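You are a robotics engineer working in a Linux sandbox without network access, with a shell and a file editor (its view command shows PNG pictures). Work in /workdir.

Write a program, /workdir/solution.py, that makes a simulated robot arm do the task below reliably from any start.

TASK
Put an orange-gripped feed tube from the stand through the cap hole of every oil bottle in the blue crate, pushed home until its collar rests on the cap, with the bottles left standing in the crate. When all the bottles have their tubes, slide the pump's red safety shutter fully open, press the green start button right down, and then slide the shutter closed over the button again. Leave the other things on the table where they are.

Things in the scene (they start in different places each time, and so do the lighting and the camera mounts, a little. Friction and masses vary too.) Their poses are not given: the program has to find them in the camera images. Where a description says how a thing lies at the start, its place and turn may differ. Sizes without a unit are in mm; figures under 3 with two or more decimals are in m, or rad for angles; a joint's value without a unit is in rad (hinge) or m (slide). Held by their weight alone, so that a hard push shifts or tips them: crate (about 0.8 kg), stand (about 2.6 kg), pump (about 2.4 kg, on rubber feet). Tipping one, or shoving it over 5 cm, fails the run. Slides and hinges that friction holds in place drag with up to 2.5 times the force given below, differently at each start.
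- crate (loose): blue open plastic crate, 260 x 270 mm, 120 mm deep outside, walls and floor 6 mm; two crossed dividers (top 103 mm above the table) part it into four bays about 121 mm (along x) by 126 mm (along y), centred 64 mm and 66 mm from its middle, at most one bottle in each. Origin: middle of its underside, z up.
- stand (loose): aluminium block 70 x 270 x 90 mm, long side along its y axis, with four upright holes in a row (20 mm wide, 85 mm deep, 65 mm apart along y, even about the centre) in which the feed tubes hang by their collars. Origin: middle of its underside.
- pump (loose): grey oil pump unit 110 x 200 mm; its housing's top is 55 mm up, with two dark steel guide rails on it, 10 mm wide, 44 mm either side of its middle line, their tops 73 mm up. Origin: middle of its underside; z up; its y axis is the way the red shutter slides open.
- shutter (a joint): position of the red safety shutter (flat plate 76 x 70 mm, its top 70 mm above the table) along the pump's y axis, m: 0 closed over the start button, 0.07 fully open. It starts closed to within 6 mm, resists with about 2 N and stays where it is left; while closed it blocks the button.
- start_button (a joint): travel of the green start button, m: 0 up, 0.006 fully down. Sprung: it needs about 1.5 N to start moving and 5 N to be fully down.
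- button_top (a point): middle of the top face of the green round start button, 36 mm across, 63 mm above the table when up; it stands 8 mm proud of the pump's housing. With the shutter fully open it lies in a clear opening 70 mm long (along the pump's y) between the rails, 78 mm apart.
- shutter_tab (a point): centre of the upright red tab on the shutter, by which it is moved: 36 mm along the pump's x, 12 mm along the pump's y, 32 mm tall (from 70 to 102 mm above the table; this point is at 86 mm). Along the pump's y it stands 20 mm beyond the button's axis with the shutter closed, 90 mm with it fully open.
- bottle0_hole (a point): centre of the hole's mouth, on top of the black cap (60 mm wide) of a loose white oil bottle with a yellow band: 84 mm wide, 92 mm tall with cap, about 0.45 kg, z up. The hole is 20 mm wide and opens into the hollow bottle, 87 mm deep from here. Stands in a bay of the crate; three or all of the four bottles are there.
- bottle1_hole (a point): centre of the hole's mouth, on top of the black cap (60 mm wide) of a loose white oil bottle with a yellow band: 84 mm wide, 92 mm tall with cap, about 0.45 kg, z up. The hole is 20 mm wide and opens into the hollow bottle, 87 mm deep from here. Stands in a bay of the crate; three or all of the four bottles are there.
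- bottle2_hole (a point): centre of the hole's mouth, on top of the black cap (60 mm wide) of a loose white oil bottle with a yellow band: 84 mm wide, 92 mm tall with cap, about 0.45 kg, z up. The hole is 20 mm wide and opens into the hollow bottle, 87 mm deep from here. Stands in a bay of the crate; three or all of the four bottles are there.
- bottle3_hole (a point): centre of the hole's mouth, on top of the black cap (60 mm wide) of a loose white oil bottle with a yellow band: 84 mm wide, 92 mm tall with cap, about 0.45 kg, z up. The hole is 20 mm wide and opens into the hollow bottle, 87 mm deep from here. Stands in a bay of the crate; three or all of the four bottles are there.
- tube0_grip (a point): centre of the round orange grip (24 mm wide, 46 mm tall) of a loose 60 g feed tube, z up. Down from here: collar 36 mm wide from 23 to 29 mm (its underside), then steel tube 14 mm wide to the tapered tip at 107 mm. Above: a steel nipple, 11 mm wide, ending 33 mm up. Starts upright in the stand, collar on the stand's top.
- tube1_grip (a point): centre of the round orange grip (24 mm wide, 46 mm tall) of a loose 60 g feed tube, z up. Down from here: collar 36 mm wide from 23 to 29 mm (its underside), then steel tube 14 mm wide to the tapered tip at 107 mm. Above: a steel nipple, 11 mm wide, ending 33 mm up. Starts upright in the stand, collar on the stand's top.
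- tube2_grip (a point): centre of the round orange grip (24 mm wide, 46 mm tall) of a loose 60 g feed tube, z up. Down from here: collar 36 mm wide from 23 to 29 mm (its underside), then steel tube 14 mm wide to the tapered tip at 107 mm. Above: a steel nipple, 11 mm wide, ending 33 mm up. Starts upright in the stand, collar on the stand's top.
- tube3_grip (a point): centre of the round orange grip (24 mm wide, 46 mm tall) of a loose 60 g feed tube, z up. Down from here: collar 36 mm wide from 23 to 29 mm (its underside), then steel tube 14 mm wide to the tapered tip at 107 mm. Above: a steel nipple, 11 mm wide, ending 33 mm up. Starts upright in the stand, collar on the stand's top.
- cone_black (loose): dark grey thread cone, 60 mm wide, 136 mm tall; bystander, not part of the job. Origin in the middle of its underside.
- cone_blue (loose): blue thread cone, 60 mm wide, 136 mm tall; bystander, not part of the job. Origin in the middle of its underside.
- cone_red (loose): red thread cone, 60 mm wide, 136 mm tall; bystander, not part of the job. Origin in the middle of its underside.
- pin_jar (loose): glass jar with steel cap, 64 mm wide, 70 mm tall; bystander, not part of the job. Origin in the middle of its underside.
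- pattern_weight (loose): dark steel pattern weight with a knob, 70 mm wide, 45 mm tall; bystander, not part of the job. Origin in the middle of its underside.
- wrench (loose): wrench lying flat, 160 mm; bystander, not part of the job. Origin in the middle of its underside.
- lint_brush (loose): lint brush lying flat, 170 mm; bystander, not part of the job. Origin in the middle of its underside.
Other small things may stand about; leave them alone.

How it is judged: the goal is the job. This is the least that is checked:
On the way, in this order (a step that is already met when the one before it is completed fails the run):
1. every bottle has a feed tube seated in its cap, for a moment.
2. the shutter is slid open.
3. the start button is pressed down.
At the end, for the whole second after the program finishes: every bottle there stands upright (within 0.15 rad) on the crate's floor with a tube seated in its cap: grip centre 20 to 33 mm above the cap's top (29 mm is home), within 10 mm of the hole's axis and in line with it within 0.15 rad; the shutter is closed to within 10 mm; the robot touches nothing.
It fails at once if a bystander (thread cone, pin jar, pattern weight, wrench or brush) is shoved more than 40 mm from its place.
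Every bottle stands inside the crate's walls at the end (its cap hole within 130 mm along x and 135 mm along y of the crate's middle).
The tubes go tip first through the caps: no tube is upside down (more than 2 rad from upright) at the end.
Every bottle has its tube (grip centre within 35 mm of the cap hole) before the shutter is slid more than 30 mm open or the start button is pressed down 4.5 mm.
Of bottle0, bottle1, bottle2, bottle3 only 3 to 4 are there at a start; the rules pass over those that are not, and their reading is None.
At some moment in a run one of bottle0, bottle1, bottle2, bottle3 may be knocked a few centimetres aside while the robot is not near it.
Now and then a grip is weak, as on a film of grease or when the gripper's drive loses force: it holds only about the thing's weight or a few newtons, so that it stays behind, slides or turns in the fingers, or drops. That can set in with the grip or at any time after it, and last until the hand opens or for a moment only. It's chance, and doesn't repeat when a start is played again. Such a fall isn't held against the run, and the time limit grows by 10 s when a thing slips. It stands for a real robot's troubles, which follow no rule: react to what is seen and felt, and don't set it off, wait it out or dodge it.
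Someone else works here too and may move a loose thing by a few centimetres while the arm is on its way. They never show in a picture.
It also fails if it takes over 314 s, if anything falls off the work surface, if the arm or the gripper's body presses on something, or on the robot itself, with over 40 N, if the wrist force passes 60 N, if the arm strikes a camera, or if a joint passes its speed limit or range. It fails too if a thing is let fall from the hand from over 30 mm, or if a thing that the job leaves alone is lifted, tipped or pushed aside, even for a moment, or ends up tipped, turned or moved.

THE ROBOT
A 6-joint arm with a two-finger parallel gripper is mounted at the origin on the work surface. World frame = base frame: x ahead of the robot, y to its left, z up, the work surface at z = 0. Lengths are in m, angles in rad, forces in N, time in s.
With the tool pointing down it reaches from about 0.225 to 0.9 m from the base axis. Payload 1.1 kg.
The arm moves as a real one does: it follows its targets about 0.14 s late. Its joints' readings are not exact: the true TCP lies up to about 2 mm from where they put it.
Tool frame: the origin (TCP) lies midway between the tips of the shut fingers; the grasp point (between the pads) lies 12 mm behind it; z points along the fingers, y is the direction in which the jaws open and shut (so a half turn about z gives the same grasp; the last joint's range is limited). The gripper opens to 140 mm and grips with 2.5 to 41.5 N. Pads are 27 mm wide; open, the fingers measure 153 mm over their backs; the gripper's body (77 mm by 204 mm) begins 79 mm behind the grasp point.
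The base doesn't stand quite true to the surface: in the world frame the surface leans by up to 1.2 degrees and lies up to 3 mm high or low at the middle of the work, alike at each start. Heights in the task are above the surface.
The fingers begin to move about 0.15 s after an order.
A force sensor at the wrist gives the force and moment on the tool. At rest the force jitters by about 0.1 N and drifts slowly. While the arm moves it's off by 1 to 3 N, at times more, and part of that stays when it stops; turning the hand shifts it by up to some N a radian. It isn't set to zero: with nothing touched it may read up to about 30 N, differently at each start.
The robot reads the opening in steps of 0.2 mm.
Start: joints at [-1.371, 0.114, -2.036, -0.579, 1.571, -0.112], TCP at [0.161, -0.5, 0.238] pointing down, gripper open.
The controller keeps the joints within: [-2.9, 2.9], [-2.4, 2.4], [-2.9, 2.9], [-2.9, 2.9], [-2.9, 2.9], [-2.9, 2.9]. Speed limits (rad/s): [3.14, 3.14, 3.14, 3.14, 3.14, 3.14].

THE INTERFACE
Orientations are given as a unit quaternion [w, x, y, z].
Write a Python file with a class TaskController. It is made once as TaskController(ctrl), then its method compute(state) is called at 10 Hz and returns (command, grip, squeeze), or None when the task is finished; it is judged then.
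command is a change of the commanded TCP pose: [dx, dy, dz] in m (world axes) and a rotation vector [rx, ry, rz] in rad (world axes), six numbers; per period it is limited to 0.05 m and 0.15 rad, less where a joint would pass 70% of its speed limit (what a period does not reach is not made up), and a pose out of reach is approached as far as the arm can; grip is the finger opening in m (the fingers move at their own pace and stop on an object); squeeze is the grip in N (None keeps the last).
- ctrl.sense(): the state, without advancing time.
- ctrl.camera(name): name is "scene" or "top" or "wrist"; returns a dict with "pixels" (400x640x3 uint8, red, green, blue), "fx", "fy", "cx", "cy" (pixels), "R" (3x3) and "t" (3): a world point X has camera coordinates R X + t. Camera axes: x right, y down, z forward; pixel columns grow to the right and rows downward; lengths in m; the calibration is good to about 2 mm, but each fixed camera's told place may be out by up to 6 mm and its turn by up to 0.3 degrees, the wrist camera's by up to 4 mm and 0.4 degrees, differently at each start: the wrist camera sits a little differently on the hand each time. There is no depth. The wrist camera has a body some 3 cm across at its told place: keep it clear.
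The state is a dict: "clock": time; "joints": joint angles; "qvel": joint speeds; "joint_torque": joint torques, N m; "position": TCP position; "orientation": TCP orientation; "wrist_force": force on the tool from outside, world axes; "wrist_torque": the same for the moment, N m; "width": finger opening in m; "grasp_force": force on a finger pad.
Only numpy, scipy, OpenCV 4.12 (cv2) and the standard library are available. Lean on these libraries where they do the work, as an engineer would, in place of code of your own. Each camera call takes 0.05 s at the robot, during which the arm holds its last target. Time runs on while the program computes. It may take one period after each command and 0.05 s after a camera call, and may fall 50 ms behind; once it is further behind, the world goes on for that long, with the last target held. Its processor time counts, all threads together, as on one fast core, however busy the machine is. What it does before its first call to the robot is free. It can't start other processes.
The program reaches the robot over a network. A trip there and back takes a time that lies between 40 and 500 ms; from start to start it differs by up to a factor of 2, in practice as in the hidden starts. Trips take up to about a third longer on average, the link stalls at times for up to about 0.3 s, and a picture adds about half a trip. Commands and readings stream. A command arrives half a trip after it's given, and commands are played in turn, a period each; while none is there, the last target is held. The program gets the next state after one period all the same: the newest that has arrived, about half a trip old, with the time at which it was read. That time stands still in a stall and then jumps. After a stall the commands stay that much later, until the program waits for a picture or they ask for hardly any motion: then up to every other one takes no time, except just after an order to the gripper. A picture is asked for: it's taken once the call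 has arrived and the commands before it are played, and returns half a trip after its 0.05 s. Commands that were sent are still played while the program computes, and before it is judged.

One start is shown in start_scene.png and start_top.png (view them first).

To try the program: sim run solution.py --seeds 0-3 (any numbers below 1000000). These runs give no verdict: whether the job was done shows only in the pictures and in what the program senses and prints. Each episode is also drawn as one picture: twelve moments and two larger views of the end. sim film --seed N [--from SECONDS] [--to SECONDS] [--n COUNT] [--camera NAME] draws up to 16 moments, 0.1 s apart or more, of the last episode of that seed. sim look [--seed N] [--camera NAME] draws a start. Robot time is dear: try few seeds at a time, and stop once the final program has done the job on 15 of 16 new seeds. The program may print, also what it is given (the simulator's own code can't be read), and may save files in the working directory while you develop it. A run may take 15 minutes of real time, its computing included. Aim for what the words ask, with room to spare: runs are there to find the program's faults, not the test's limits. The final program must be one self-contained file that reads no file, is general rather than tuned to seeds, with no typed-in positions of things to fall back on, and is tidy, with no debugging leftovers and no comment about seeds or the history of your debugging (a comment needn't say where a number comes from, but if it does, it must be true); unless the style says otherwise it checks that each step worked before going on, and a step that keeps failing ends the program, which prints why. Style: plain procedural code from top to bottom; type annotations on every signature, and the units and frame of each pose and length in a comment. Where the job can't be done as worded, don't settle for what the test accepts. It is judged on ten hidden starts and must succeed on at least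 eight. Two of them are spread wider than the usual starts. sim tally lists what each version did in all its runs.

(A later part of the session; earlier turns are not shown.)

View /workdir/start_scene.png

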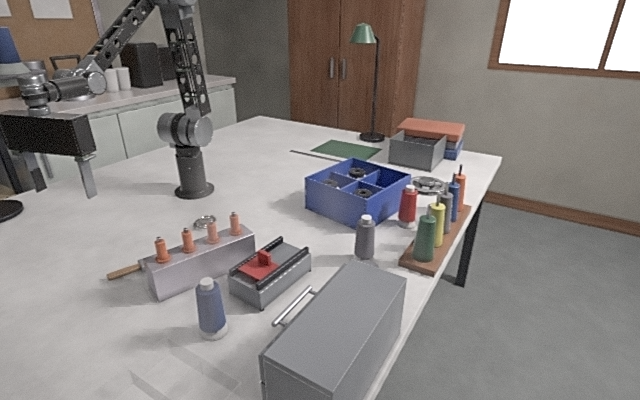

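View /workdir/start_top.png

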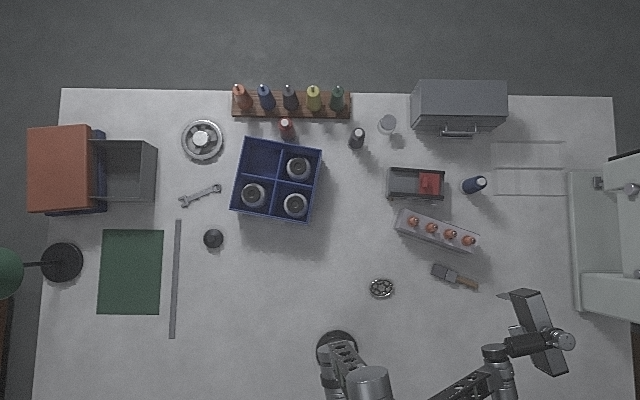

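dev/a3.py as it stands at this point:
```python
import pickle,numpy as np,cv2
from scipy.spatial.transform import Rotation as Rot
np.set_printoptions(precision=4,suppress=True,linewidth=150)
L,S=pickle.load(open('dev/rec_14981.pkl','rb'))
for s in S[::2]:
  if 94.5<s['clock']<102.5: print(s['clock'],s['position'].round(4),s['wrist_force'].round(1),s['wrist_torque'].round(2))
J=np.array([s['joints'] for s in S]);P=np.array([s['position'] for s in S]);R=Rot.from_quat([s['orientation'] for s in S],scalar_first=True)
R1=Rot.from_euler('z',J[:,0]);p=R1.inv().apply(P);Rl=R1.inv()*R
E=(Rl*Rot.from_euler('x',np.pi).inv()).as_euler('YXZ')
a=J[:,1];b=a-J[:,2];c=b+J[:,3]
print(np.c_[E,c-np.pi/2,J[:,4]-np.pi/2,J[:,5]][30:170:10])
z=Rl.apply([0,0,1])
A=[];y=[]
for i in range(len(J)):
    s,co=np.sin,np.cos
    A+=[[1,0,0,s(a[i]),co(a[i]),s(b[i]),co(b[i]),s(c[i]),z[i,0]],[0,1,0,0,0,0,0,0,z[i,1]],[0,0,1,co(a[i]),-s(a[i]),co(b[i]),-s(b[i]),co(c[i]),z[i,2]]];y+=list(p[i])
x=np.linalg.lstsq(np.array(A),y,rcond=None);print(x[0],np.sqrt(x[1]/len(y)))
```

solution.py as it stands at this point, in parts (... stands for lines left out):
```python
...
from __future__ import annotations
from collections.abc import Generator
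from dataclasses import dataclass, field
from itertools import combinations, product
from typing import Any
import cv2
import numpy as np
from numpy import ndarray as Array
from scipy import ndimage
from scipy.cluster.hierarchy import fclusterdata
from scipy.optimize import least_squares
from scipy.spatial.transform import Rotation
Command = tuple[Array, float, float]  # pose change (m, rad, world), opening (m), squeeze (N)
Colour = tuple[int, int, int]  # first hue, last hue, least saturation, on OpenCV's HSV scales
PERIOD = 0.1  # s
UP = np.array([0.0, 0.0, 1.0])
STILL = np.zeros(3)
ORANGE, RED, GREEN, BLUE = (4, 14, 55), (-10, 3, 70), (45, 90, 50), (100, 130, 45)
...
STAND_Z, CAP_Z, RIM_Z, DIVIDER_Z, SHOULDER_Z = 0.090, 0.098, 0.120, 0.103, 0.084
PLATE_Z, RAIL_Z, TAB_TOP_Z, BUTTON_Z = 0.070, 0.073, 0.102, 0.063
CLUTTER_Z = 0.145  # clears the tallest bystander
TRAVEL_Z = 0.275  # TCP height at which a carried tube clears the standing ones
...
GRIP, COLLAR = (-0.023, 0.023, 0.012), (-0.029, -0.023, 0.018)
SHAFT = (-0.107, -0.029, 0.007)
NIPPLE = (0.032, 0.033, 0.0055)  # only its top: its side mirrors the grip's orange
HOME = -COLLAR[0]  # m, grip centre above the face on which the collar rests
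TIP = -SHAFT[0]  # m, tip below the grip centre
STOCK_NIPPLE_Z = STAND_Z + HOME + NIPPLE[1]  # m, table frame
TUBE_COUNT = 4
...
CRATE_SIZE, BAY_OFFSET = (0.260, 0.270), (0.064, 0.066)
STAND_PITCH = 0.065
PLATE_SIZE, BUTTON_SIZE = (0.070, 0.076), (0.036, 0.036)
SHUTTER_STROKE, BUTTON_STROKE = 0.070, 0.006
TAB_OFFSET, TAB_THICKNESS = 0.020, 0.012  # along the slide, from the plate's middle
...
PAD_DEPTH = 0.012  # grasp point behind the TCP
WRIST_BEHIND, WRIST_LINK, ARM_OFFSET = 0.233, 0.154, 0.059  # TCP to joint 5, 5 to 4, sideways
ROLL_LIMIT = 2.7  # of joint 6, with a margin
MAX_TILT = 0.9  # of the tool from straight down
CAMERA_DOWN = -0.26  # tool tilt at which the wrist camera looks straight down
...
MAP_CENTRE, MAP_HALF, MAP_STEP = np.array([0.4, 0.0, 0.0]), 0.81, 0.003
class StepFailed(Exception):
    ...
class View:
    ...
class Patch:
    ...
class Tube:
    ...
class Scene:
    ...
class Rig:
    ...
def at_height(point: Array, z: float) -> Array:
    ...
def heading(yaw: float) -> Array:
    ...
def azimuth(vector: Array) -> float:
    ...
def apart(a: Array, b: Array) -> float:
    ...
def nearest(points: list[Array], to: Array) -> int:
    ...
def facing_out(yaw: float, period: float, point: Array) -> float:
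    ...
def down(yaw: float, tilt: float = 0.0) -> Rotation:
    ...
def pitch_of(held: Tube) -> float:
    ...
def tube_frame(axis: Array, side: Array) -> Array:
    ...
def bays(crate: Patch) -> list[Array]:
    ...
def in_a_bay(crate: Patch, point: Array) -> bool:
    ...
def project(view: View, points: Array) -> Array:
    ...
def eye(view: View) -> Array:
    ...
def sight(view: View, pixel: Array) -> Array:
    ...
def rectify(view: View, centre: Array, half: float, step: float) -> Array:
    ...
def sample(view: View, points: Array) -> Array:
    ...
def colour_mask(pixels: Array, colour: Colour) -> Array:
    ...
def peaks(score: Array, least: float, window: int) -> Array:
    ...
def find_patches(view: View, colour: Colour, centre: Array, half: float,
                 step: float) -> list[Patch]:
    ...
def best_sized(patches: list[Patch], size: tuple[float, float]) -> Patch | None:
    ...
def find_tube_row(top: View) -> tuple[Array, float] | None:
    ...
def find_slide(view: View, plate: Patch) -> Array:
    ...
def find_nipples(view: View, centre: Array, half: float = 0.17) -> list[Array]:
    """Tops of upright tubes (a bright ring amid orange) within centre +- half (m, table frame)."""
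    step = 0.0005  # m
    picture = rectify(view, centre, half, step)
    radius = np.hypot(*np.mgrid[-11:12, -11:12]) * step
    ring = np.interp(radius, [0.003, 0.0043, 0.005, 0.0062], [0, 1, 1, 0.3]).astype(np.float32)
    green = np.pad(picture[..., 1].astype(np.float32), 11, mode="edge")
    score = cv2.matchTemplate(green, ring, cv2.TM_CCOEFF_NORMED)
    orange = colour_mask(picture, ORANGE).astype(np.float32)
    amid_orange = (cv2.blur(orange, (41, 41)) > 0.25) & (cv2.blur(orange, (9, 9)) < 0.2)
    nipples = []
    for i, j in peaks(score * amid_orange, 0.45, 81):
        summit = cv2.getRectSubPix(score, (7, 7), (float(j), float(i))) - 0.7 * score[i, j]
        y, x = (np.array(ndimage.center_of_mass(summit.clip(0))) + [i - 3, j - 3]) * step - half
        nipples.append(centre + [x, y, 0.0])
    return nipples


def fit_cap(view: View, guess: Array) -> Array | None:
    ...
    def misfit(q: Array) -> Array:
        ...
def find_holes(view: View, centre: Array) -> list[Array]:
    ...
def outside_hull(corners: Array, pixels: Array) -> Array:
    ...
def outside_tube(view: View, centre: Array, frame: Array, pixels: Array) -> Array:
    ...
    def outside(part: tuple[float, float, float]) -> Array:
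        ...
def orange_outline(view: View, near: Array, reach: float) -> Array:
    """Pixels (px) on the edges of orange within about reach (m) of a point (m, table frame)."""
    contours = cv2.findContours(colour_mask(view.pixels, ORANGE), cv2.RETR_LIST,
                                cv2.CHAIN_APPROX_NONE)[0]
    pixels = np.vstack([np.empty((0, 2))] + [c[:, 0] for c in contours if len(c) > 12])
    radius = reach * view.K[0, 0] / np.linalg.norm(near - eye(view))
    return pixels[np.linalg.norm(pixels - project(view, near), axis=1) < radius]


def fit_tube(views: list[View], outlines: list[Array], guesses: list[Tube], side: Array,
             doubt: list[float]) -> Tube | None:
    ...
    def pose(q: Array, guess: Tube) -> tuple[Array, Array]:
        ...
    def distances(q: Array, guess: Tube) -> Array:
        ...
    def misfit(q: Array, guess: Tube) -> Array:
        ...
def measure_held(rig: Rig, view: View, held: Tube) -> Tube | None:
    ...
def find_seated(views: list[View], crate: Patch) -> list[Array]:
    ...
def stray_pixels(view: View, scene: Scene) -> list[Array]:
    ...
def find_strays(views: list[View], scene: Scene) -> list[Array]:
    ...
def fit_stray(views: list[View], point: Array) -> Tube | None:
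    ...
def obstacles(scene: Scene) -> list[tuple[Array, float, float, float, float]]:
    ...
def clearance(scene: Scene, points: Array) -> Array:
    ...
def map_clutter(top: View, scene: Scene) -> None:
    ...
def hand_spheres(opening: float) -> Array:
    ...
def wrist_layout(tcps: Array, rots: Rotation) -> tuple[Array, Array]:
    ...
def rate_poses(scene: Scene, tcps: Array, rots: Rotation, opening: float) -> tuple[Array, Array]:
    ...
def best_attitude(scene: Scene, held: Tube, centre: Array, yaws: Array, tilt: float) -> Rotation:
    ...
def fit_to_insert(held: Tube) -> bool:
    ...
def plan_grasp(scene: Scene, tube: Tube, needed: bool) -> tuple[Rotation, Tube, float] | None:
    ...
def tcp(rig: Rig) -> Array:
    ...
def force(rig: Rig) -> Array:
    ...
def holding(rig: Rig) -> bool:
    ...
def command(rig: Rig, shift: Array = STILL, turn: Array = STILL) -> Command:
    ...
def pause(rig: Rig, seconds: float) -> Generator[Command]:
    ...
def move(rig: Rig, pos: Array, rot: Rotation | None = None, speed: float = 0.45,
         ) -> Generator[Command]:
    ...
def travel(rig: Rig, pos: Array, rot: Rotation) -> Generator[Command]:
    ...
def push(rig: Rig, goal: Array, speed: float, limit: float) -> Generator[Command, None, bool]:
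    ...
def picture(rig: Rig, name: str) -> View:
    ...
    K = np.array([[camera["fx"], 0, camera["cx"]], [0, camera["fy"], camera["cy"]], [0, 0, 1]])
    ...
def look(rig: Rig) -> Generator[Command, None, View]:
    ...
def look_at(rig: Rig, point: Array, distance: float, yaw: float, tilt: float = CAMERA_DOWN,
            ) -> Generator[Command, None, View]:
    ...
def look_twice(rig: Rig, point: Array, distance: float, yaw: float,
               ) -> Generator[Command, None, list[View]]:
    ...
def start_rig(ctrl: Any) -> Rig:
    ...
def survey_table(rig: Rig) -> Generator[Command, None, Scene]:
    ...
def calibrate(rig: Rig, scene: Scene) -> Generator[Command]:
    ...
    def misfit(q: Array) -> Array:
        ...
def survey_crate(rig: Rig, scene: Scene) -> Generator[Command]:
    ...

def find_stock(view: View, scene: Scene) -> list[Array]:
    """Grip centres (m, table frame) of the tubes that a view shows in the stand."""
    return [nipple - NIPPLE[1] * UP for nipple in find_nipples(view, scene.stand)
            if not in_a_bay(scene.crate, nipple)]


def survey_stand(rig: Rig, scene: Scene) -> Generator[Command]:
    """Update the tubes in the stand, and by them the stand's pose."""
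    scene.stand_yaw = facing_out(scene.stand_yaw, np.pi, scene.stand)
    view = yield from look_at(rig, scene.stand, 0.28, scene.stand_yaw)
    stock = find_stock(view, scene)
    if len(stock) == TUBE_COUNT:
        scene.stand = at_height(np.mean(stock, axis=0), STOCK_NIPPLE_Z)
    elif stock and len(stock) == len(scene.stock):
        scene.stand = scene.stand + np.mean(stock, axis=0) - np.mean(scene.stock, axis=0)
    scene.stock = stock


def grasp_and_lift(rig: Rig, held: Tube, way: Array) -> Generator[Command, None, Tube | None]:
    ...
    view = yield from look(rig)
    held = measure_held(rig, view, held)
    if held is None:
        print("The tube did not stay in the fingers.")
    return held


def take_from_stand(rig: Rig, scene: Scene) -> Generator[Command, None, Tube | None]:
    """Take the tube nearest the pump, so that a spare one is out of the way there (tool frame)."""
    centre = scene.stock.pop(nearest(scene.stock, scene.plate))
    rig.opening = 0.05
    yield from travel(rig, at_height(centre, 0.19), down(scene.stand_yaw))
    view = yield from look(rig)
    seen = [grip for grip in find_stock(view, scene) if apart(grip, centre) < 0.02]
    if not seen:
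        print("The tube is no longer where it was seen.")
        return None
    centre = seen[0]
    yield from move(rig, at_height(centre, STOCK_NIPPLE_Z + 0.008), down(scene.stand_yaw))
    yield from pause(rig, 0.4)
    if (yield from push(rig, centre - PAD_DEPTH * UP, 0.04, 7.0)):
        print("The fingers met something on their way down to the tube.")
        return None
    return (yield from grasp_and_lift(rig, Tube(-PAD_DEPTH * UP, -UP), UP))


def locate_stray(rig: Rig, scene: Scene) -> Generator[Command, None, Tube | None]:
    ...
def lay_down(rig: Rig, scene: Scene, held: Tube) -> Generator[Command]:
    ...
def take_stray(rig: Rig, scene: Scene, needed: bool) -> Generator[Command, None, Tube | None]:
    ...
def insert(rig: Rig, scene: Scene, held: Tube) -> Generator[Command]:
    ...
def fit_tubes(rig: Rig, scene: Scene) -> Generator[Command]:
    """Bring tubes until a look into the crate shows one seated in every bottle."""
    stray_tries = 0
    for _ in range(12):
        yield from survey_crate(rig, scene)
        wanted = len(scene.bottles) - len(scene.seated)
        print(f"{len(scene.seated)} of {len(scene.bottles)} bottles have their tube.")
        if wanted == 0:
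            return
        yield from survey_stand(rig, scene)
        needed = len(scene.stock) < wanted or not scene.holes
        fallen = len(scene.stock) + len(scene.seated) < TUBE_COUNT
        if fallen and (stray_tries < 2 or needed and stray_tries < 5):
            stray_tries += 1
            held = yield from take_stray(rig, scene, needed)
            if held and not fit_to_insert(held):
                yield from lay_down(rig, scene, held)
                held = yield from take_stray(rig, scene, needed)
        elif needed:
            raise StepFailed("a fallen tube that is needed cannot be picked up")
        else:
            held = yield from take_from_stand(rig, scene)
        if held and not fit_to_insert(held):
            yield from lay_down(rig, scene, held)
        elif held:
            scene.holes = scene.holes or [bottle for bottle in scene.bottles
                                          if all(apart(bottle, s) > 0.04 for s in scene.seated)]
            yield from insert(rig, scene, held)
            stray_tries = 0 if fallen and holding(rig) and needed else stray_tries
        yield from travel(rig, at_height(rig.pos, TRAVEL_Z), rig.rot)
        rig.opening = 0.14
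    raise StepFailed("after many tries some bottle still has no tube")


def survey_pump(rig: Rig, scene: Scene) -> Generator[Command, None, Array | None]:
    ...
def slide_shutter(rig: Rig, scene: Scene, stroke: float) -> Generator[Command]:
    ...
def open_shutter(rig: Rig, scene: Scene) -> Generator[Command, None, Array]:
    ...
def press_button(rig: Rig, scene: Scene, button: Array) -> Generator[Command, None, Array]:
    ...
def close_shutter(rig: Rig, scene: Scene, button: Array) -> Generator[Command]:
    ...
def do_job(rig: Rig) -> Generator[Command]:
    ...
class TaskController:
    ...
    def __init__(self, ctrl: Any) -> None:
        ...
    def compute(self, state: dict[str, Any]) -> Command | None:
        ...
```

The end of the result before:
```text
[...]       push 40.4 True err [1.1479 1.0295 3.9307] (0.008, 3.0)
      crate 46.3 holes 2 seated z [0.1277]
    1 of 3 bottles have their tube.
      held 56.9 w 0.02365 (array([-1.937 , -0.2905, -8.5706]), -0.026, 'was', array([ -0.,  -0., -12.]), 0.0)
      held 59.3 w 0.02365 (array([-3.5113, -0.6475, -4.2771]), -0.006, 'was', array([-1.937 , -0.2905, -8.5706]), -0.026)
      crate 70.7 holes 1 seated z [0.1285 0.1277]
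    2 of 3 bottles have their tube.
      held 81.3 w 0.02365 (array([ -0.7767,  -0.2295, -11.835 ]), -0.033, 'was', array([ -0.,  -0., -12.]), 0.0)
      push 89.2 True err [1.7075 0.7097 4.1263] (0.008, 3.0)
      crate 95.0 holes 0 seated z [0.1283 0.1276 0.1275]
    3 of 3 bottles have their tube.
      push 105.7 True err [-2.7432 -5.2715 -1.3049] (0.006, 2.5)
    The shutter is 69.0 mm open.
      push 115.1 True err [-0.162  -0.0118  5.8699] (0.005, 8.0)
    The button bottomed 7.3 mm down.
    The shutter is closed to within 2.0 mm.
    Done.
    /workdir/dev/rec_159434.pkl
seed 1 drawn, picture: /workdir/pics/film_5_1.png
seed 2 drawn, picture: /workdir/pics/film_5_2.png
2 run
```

```bash
cd /workdir; cat > dev/a5.py <<'E'
import sys;sys.path.insert(0,'/workdir')
from solution import *
import solution as so, pickle,time,types
np.set_printoptions(precision=4,suppress=True,linewidth=150)
I=[]
for f in sys.argv[1:]:
  L,S=pickle.load(open(f,'rb'))
  V=lambda i:View(*[L[i][2][k] for k in('pixels','K','R','t')])
  for i,(a,b,v,w) in enumerate(L):
    if a in('grasp_and_lift','insert') and .02<w<.03:
        R=v['tool_rot'];c=v['tool_pos']+R@(-PAD_DEPTH*UP);view=V(i);F=tube_frame(-R[:,2],R[:,1])
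        fn=View(view.pixels,view.K,view.R@F,view.R@(c+.033*F[:,2])+view.t)
        rig=types.SimpleNamespace(pos=v['tool_pos'],rot=Rotation.from_matrix(v['tool_rot']),state={'width':w})
        h=measure_held(rig,view,Tube(-PAD_DEPTH*UP,-UP))
        print(i,a,np.array(find_nipples(fn,STILL,.02))*1000,h.centre*1000,(h.centre-TIP*h.axis)*1000)
        im=v['pixels'].copy()
        px=np.dstack(np.mgrid[:400,:640][::-1]).reshape(-1,2)*1.
        d=outside_tube(V(i),c,F,px).reshape(400,640)
        o=orange_outline(V(i),c,.05).astype(int)
        im[abs(d)<.5]=(0,255,0);im[o[:,1],o[:,0]]=(255,0,255)
        I.append(cv2.resize(im[180:315,270:370],None,fx=3,fy=3,interpolation=0))
I+=[I[0]*0]*(-len(I)%6)
cv2.imwrite('m.png',np.vstack([np.hstack(I[i:i+6]) for i in range(0,len(I),6)])[...,::-1])
E
python3 dev/a5.py dev/rec_159634.pkl dev/rec_159434.pkl
```

View /workdir/m.png

```text
13 grasp_and_lift [] [-0.9675 -0.5801 -8.5654] [-3.1024 -0.1214 98.4123]
14 insert [[-0.1547 -0.0347  0.    ]] [ -0.  -0. -12.] [ 0.  0. 95.]
15 insert [[-0.2753 -0.0577  0.    ]] [ -0.  -0. -12.] [ 0.  0. 95.]
20 grasp_and_lift [] [-1.7724 -0.6541 -7.0406] [-2.4781 -0.4005 99.9568]
21 insert [] [-2.4532 -0.2584 -6.0006] [ -3.1299  -0.1868 100.9972]
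22 insert [[-0.2242 -0.0764  0.    ]] [ -0.  -0. -12.] [ 0.  0. 95.]
27 grasp_and_lift [] [-1.0815 -0.5204 -8.9931] [-3.8479  0.3611 97.9675]
28 insert [[ 0.0818 -0.149   0.    ]] [ -0.  -0. -12.] [ 0.  0. 95.]
29 insert [[-0.5791 -0.2304  0.    ]] [ -0.  -0. -12.] [ 0.  0. 95.]
34 grasp_and_lift [] [-2.8322 -0.7172 -5.0968] [ -2.3167  -0.6505 101.902 ]
35 insert [] [-2.6155 -0.3255 -6.6321] [ -3.7144  -0.2392 100.3622]
36 insert [[-0.1051 -0.0959  0.    ]] [ -0.  -0. -12.] [ 0.  0. 95.]
13 grasp_and_lift [] [ -1.0736  -0.2807 -11.0687] [-4.9736 -0.0941 95.86  ]
14 insert [[-0.2053 -0.2408  0.    ]] [ -0.  -0. -12.] [ 0.  0. 95.]
15 insert [[-1.0361 -0.3865  0.    ]] [ -0.  -0. -12.] [ 0.  0. 95.]
20 grasp_and_lift [] [-1.937  -0.2905 -8.5706] [-4.7302 -0.2855 98.393 ]
21 insert [] [ -0.7132  -0.3753 -11.4443] [-3.9247 -0.8337 95.5065]
22 insert [[-0.5861 -0.2937  0.    ]] [ -0.  -0. -12.] [ 0.  0. 95.]
27 grasp_and_lift [] [ -0.7767  -0.2295 -11.835 ] [-4.2925  0.0754 95.1068]
28 insert [[-0.4473 -0.3384  0.    ]] [ -0.  -0. -12.] [ 0.  0. 95.]
29 insert [[-1.1044 -0.3072  0.    ]] [ -0.  -0. -12.] [ 0.  0. 95.]
```

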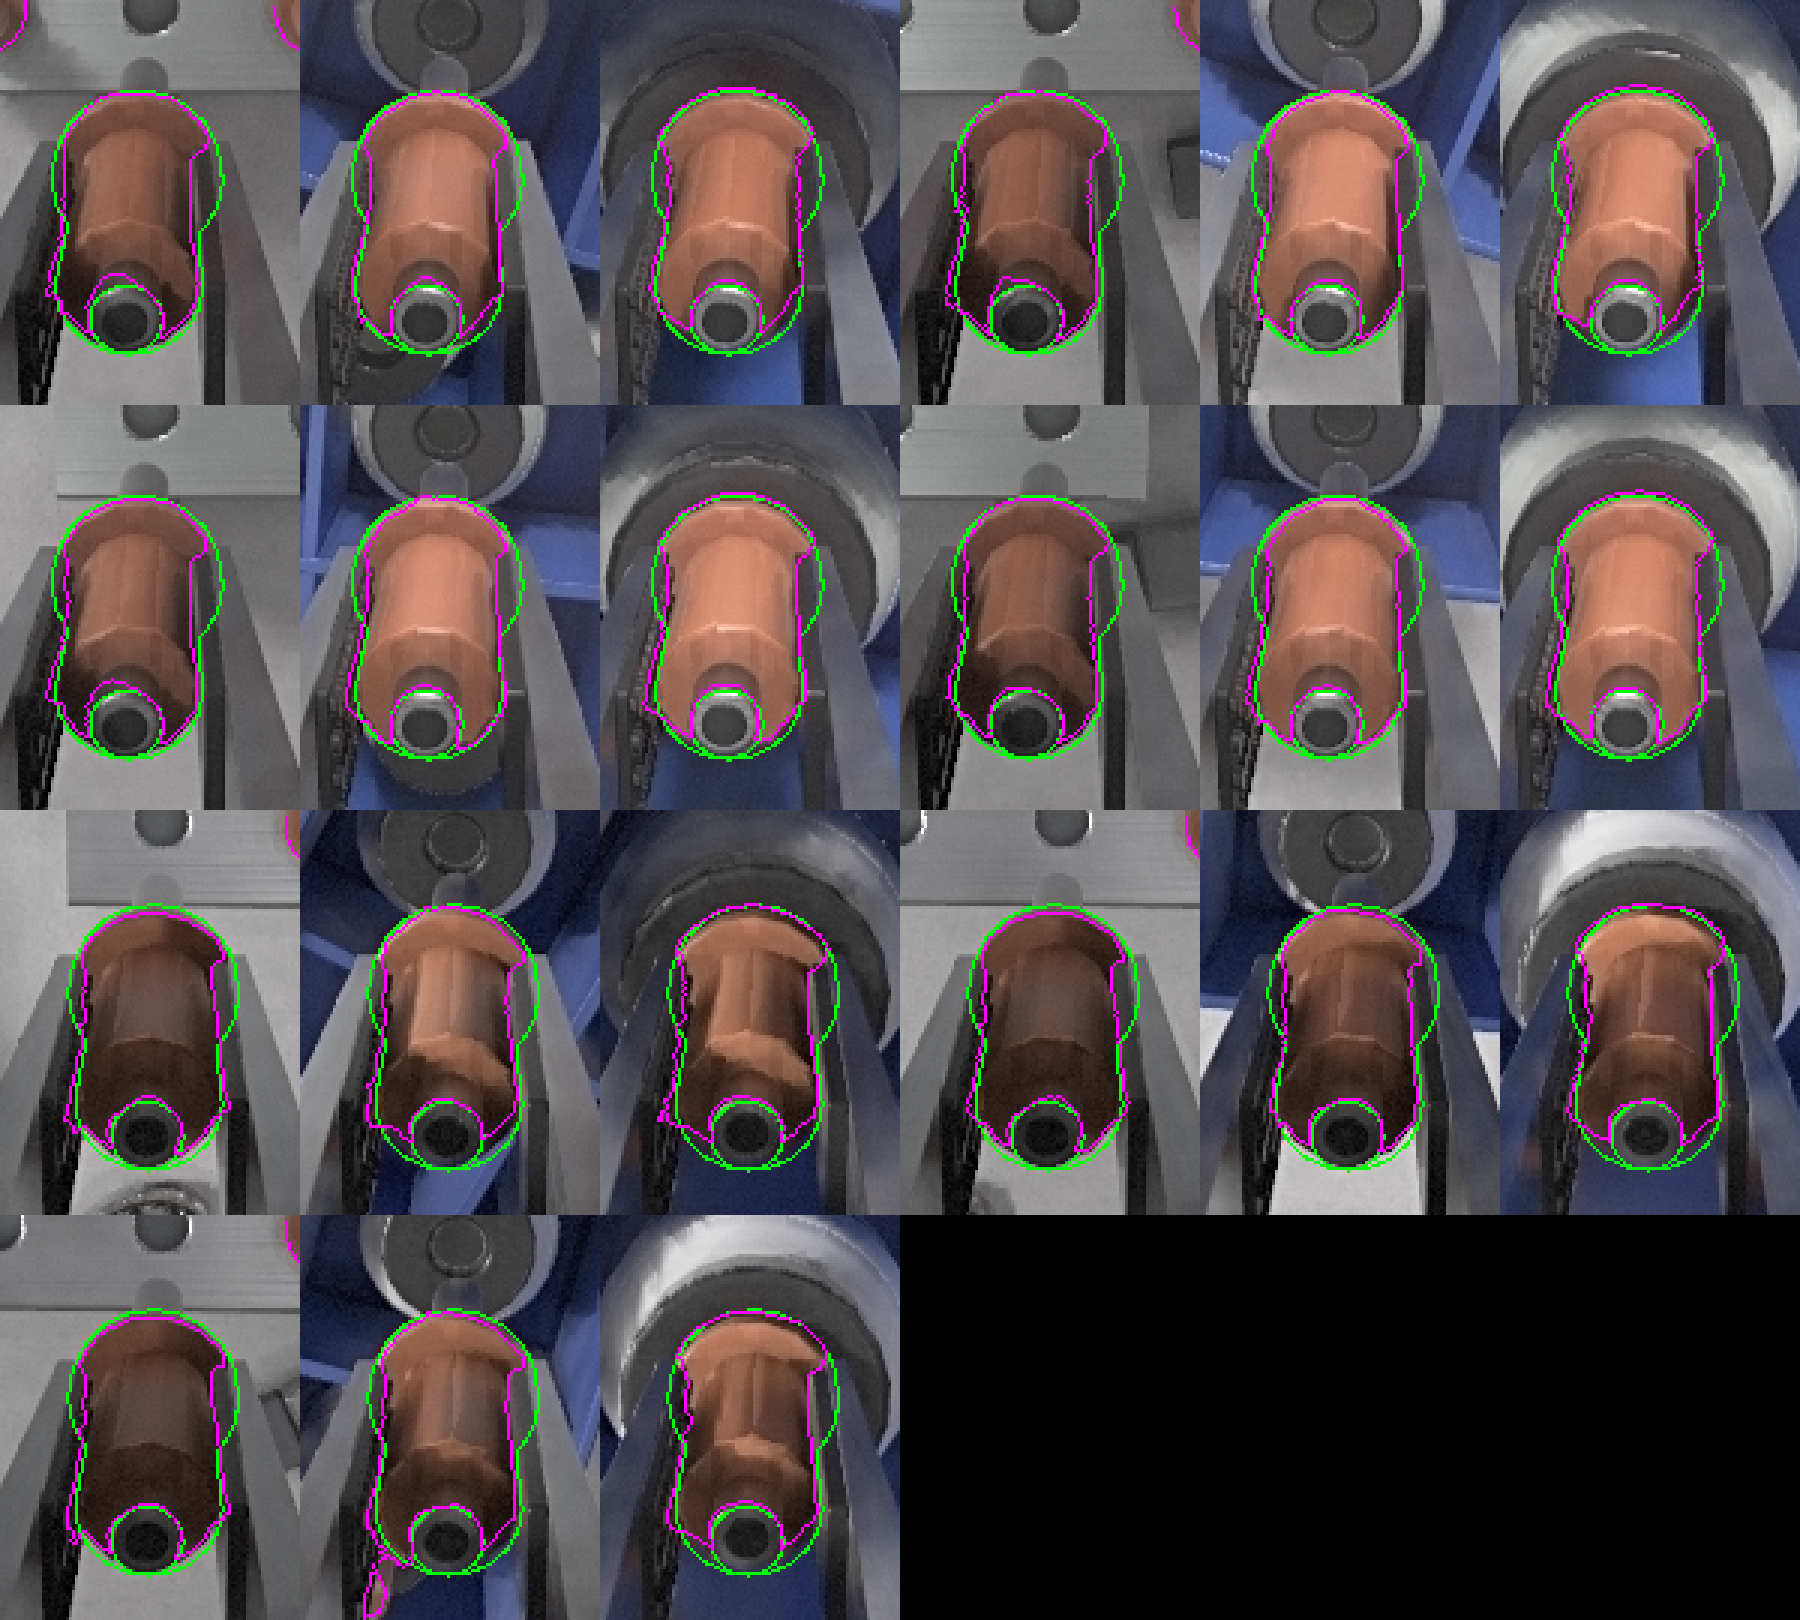

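```bash
cd /workdir; python3 - <<'E'
s=open('solution.py').read()
def rep(a,b):
    global s
    assert s.count(a)==1,(s.count(a),a)
    s=s.replace(a,b)
rep('''    ring = np.interp(radius, [0.003, 0.0043, 0.005, 0.0062], [0, 1, 1, 0.3]).astype(np.float32)
    green = np.pad(picture[..., 1].astype(np.float32), 11, mode="edge")
    score = cv2.matchTemplate(green, ring, cv2.TM_CCOEFF_NORMED)
''','''    ring = np.interp(radius, [0.003, 0.0043], [0, 1]).astype(np.float32)
    shade = np.pad(np.log(picture[..., 2] + np.float32(10)), 11, mode="edge")
    score = np.nan_to_num(cv2.matchTemplate(shade, ring, cv2.TM_CCOEFF_NORMED,
                                            mask=np.uint8(radius < 0.0051)), posinf=0, neginf=0)
''')
rep('''    contours = cv2.findContours(colour_mask(view.pixels, ORANGE), cv2.RETR_LIST,
                                cv2.CHAIN_APPROX_NONE)[0]
''','''    redness = cv2.GaussianBlur(view.pixels @ np.float32([1, -0.7, -0.3]), (3, 3), 0)
    half_way = redness > 0.4 * cv2.dilate(redness, np.ones((5, 5)))
    mask = cv2.dilate(colour_mask(view.pixels, ORANGE), np.ones((3, 3))) & half_way
    mask = cv2.morphologyEx(mask, cv2.MORPH_CLOSE, np.ones((3, 3)))
    contours = cv2.findContours(mask, cv2.RETR_LIST, cv2.CHAIN_APPROX_NONE)[0]
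''')
open('solution.py','w').write(s)
E
cat > dev/a6.py <<'E'
import sys;sys.path.insert(0,'/workdir')
from solution import *
import solution as so, pickle,time,types
np.set_printoptions(precision=2,suppress=True,linewidth=150)
D=[];N=[]
pk=so.peaks
def spy(sc,least,w):
    if w==81:
        ij=pk(sc,.2,w);N.append(np.sort(sc[ij[:,0],ij[:,1]])[::-1])
    return pk(sc,least,w)
so.peaks=spy
for f in ['dev/rec_14981.pkl','dev/rec_159634.pkl','dev/rec_159434.pkl']:
  L,S=pickle.load(open(f,'rb'))
  for i,(a,b,v,w) in enumerate(L):
    view=View(*[v[k] for k in('pixels','K','R','t')])
    if a in('grasp_and_lift','insert','held','hole') and .02<w<.03:
        rig=types.SimpleNamespace(pos=v['tool_pos'],rot=Rotation.from_matrix(v['tool_rot']),state={'width':w})
        h=Tube(-PAD_DEPTH*UP,-UP);print(a,measure_held(rig,view,h) is h,N[-1],end=' | ');D.append((rig,view))
    if a in('calibrate','survey_stand','take_from_stand','cal','tube') and v['tool_pos'][1]<0:
        t=time.time();find_nipples(view,at_height(v['tool_pos'],.152));print('\n',a,N[-1],round(time.time()-t,2))
so.find_nipples=lambda *a:[]
for g,c in (((-.023,.023,.012),(-.029,-.023,.018)),((-.023,.021,.0118),(-.028,-.023,.0176)),((-.023,.020,.0116),(-.028,-.023,.0174))):
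    so.GRIP,so.COLLAR=g,c
    E=np.array([np.r_[h.centre,h.centre-TIP*h.axis] for h in [measure_held(r,v,Tube(-PAD_DEPTH*UP,-UP)) for r,v in D]])*1000
    print(E.mean(0),E.std(0))
E
python3 dev/a6.py
```

```text

 cal [0.89 0.88 0.86 0.83 0.58 0.56] 0.11

 cal [0.9  0.9  0.87 0.85 0.57 0.21] 0.1

 cal [0.89 0.87 0.86 0.86 0.68] 0.1

 cal [0.9  0.88 0.85 0.85 0.55] 0.1

 tube [0.88 0.88 0.85 0.64] 0.09
held True [0.85] | hole True [0.87] | 
 tube [0.88 0.86 0.57 0.49 0.41] 0.1
held True [0.82] | hole True [0.91] | 
 tube [0.87 0.53 0.43 0.23] 0.09
held True [0.85] | 
 tube [0.89 0.67 0.49] 0.1
held True [0.86] | hole True [0.87] | 
 calibrate [0.88 0.88 0.86 0.82 0.26 0.2 ] 0.1

 calibrate [0.88 0.87 0.87 0.83 0.49 0.36 0.31 0.21] 0.1

 calibrate [0.88 0.83 0.81 0.78 0.55 0.27] 0.1

 calibrate [0.82 0.81 0.79 0.79 0.5  0.34] 0.1

 survey_stand [0.88 0.87 0.86 0.83 0.45 0.43] 0.11

 take_from_stand [0.85 0.82 0.8  0.8  0.27] 0.09
grasp_and_lift True [0.65] | insert True [0.76] | insert True [0.78] | 
 survey_stand [0.88 0.88 0.85 0.46 0.21] 0.1

 take_from_stand [0.9  0.82 0.75 0.56 0.28] 0.1
grasp_and_lift True [0.6] | insert True [0.7] | insert True [0.74] | 
 survey_stand [0.88 0.85 0.47 0.2 ] 0.1

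 take_from_stand [0.81 0.43] 0.1
grasp_and_lift True [0.62] | insert True [0.7] | insert True [0.7] | 
 survey_stand [0.86 0.45] 0.1

 take_from_stand [0.79 0.47 0.46] 0.09
grasp_and_lift True [0.63] | insert True [0.67] | insert True [0.7] | 
 calibrate [0.88 0.87 0.86 0.8  0.49] 0.1

 calibrate [0.89 0.89 0.88 0.87 0.26 0.23] 0.1

 calibrate [0.88 0.88 0.87 0.83 0.2 ] 0.09

 calibrate [0.9  0.83 0.81 0.81 0.5  0.3 ] 0.09

 survey_stand [0.88 0.87 0.83 0.81 0.23] 0.09

 take_from_stand [0.86 0.83 0.82 0.54 0.35] 0.09
grasp_and_lift True [0.79] | insert True [0.82] | insert True [0.83] | 
 survey_stand [0.88 0.86 0.83] 0.08

 take_from_stand [0.87 0.81 0.8  0.53] 0.09
grasp_and_lift True [0.76] | insert True [0.77] | insert True [0.87] | 
 survey_stand [0.86 0.84] 0.11

 take_from_stand [0.86 0.79] 0.1
grasp_and_lift True [0.77] | insert True [0.84] | insert True [0.86] | [-1.88 -0.32 -7.59 -0.27 -0.29 99.39] [0.72 0.13 1.72 1.06 0.34 1.71]
[  0.19  -0.16 -12.02   1.41  -0.18  94.97] [0.95 0.17 2.29 1.03 0.38 2.28]
[  1.3   -0.08 -14.67   1.87  -0.14  92.33] [0.88 0.18 2.12 1.02 0.39 2.11]
```

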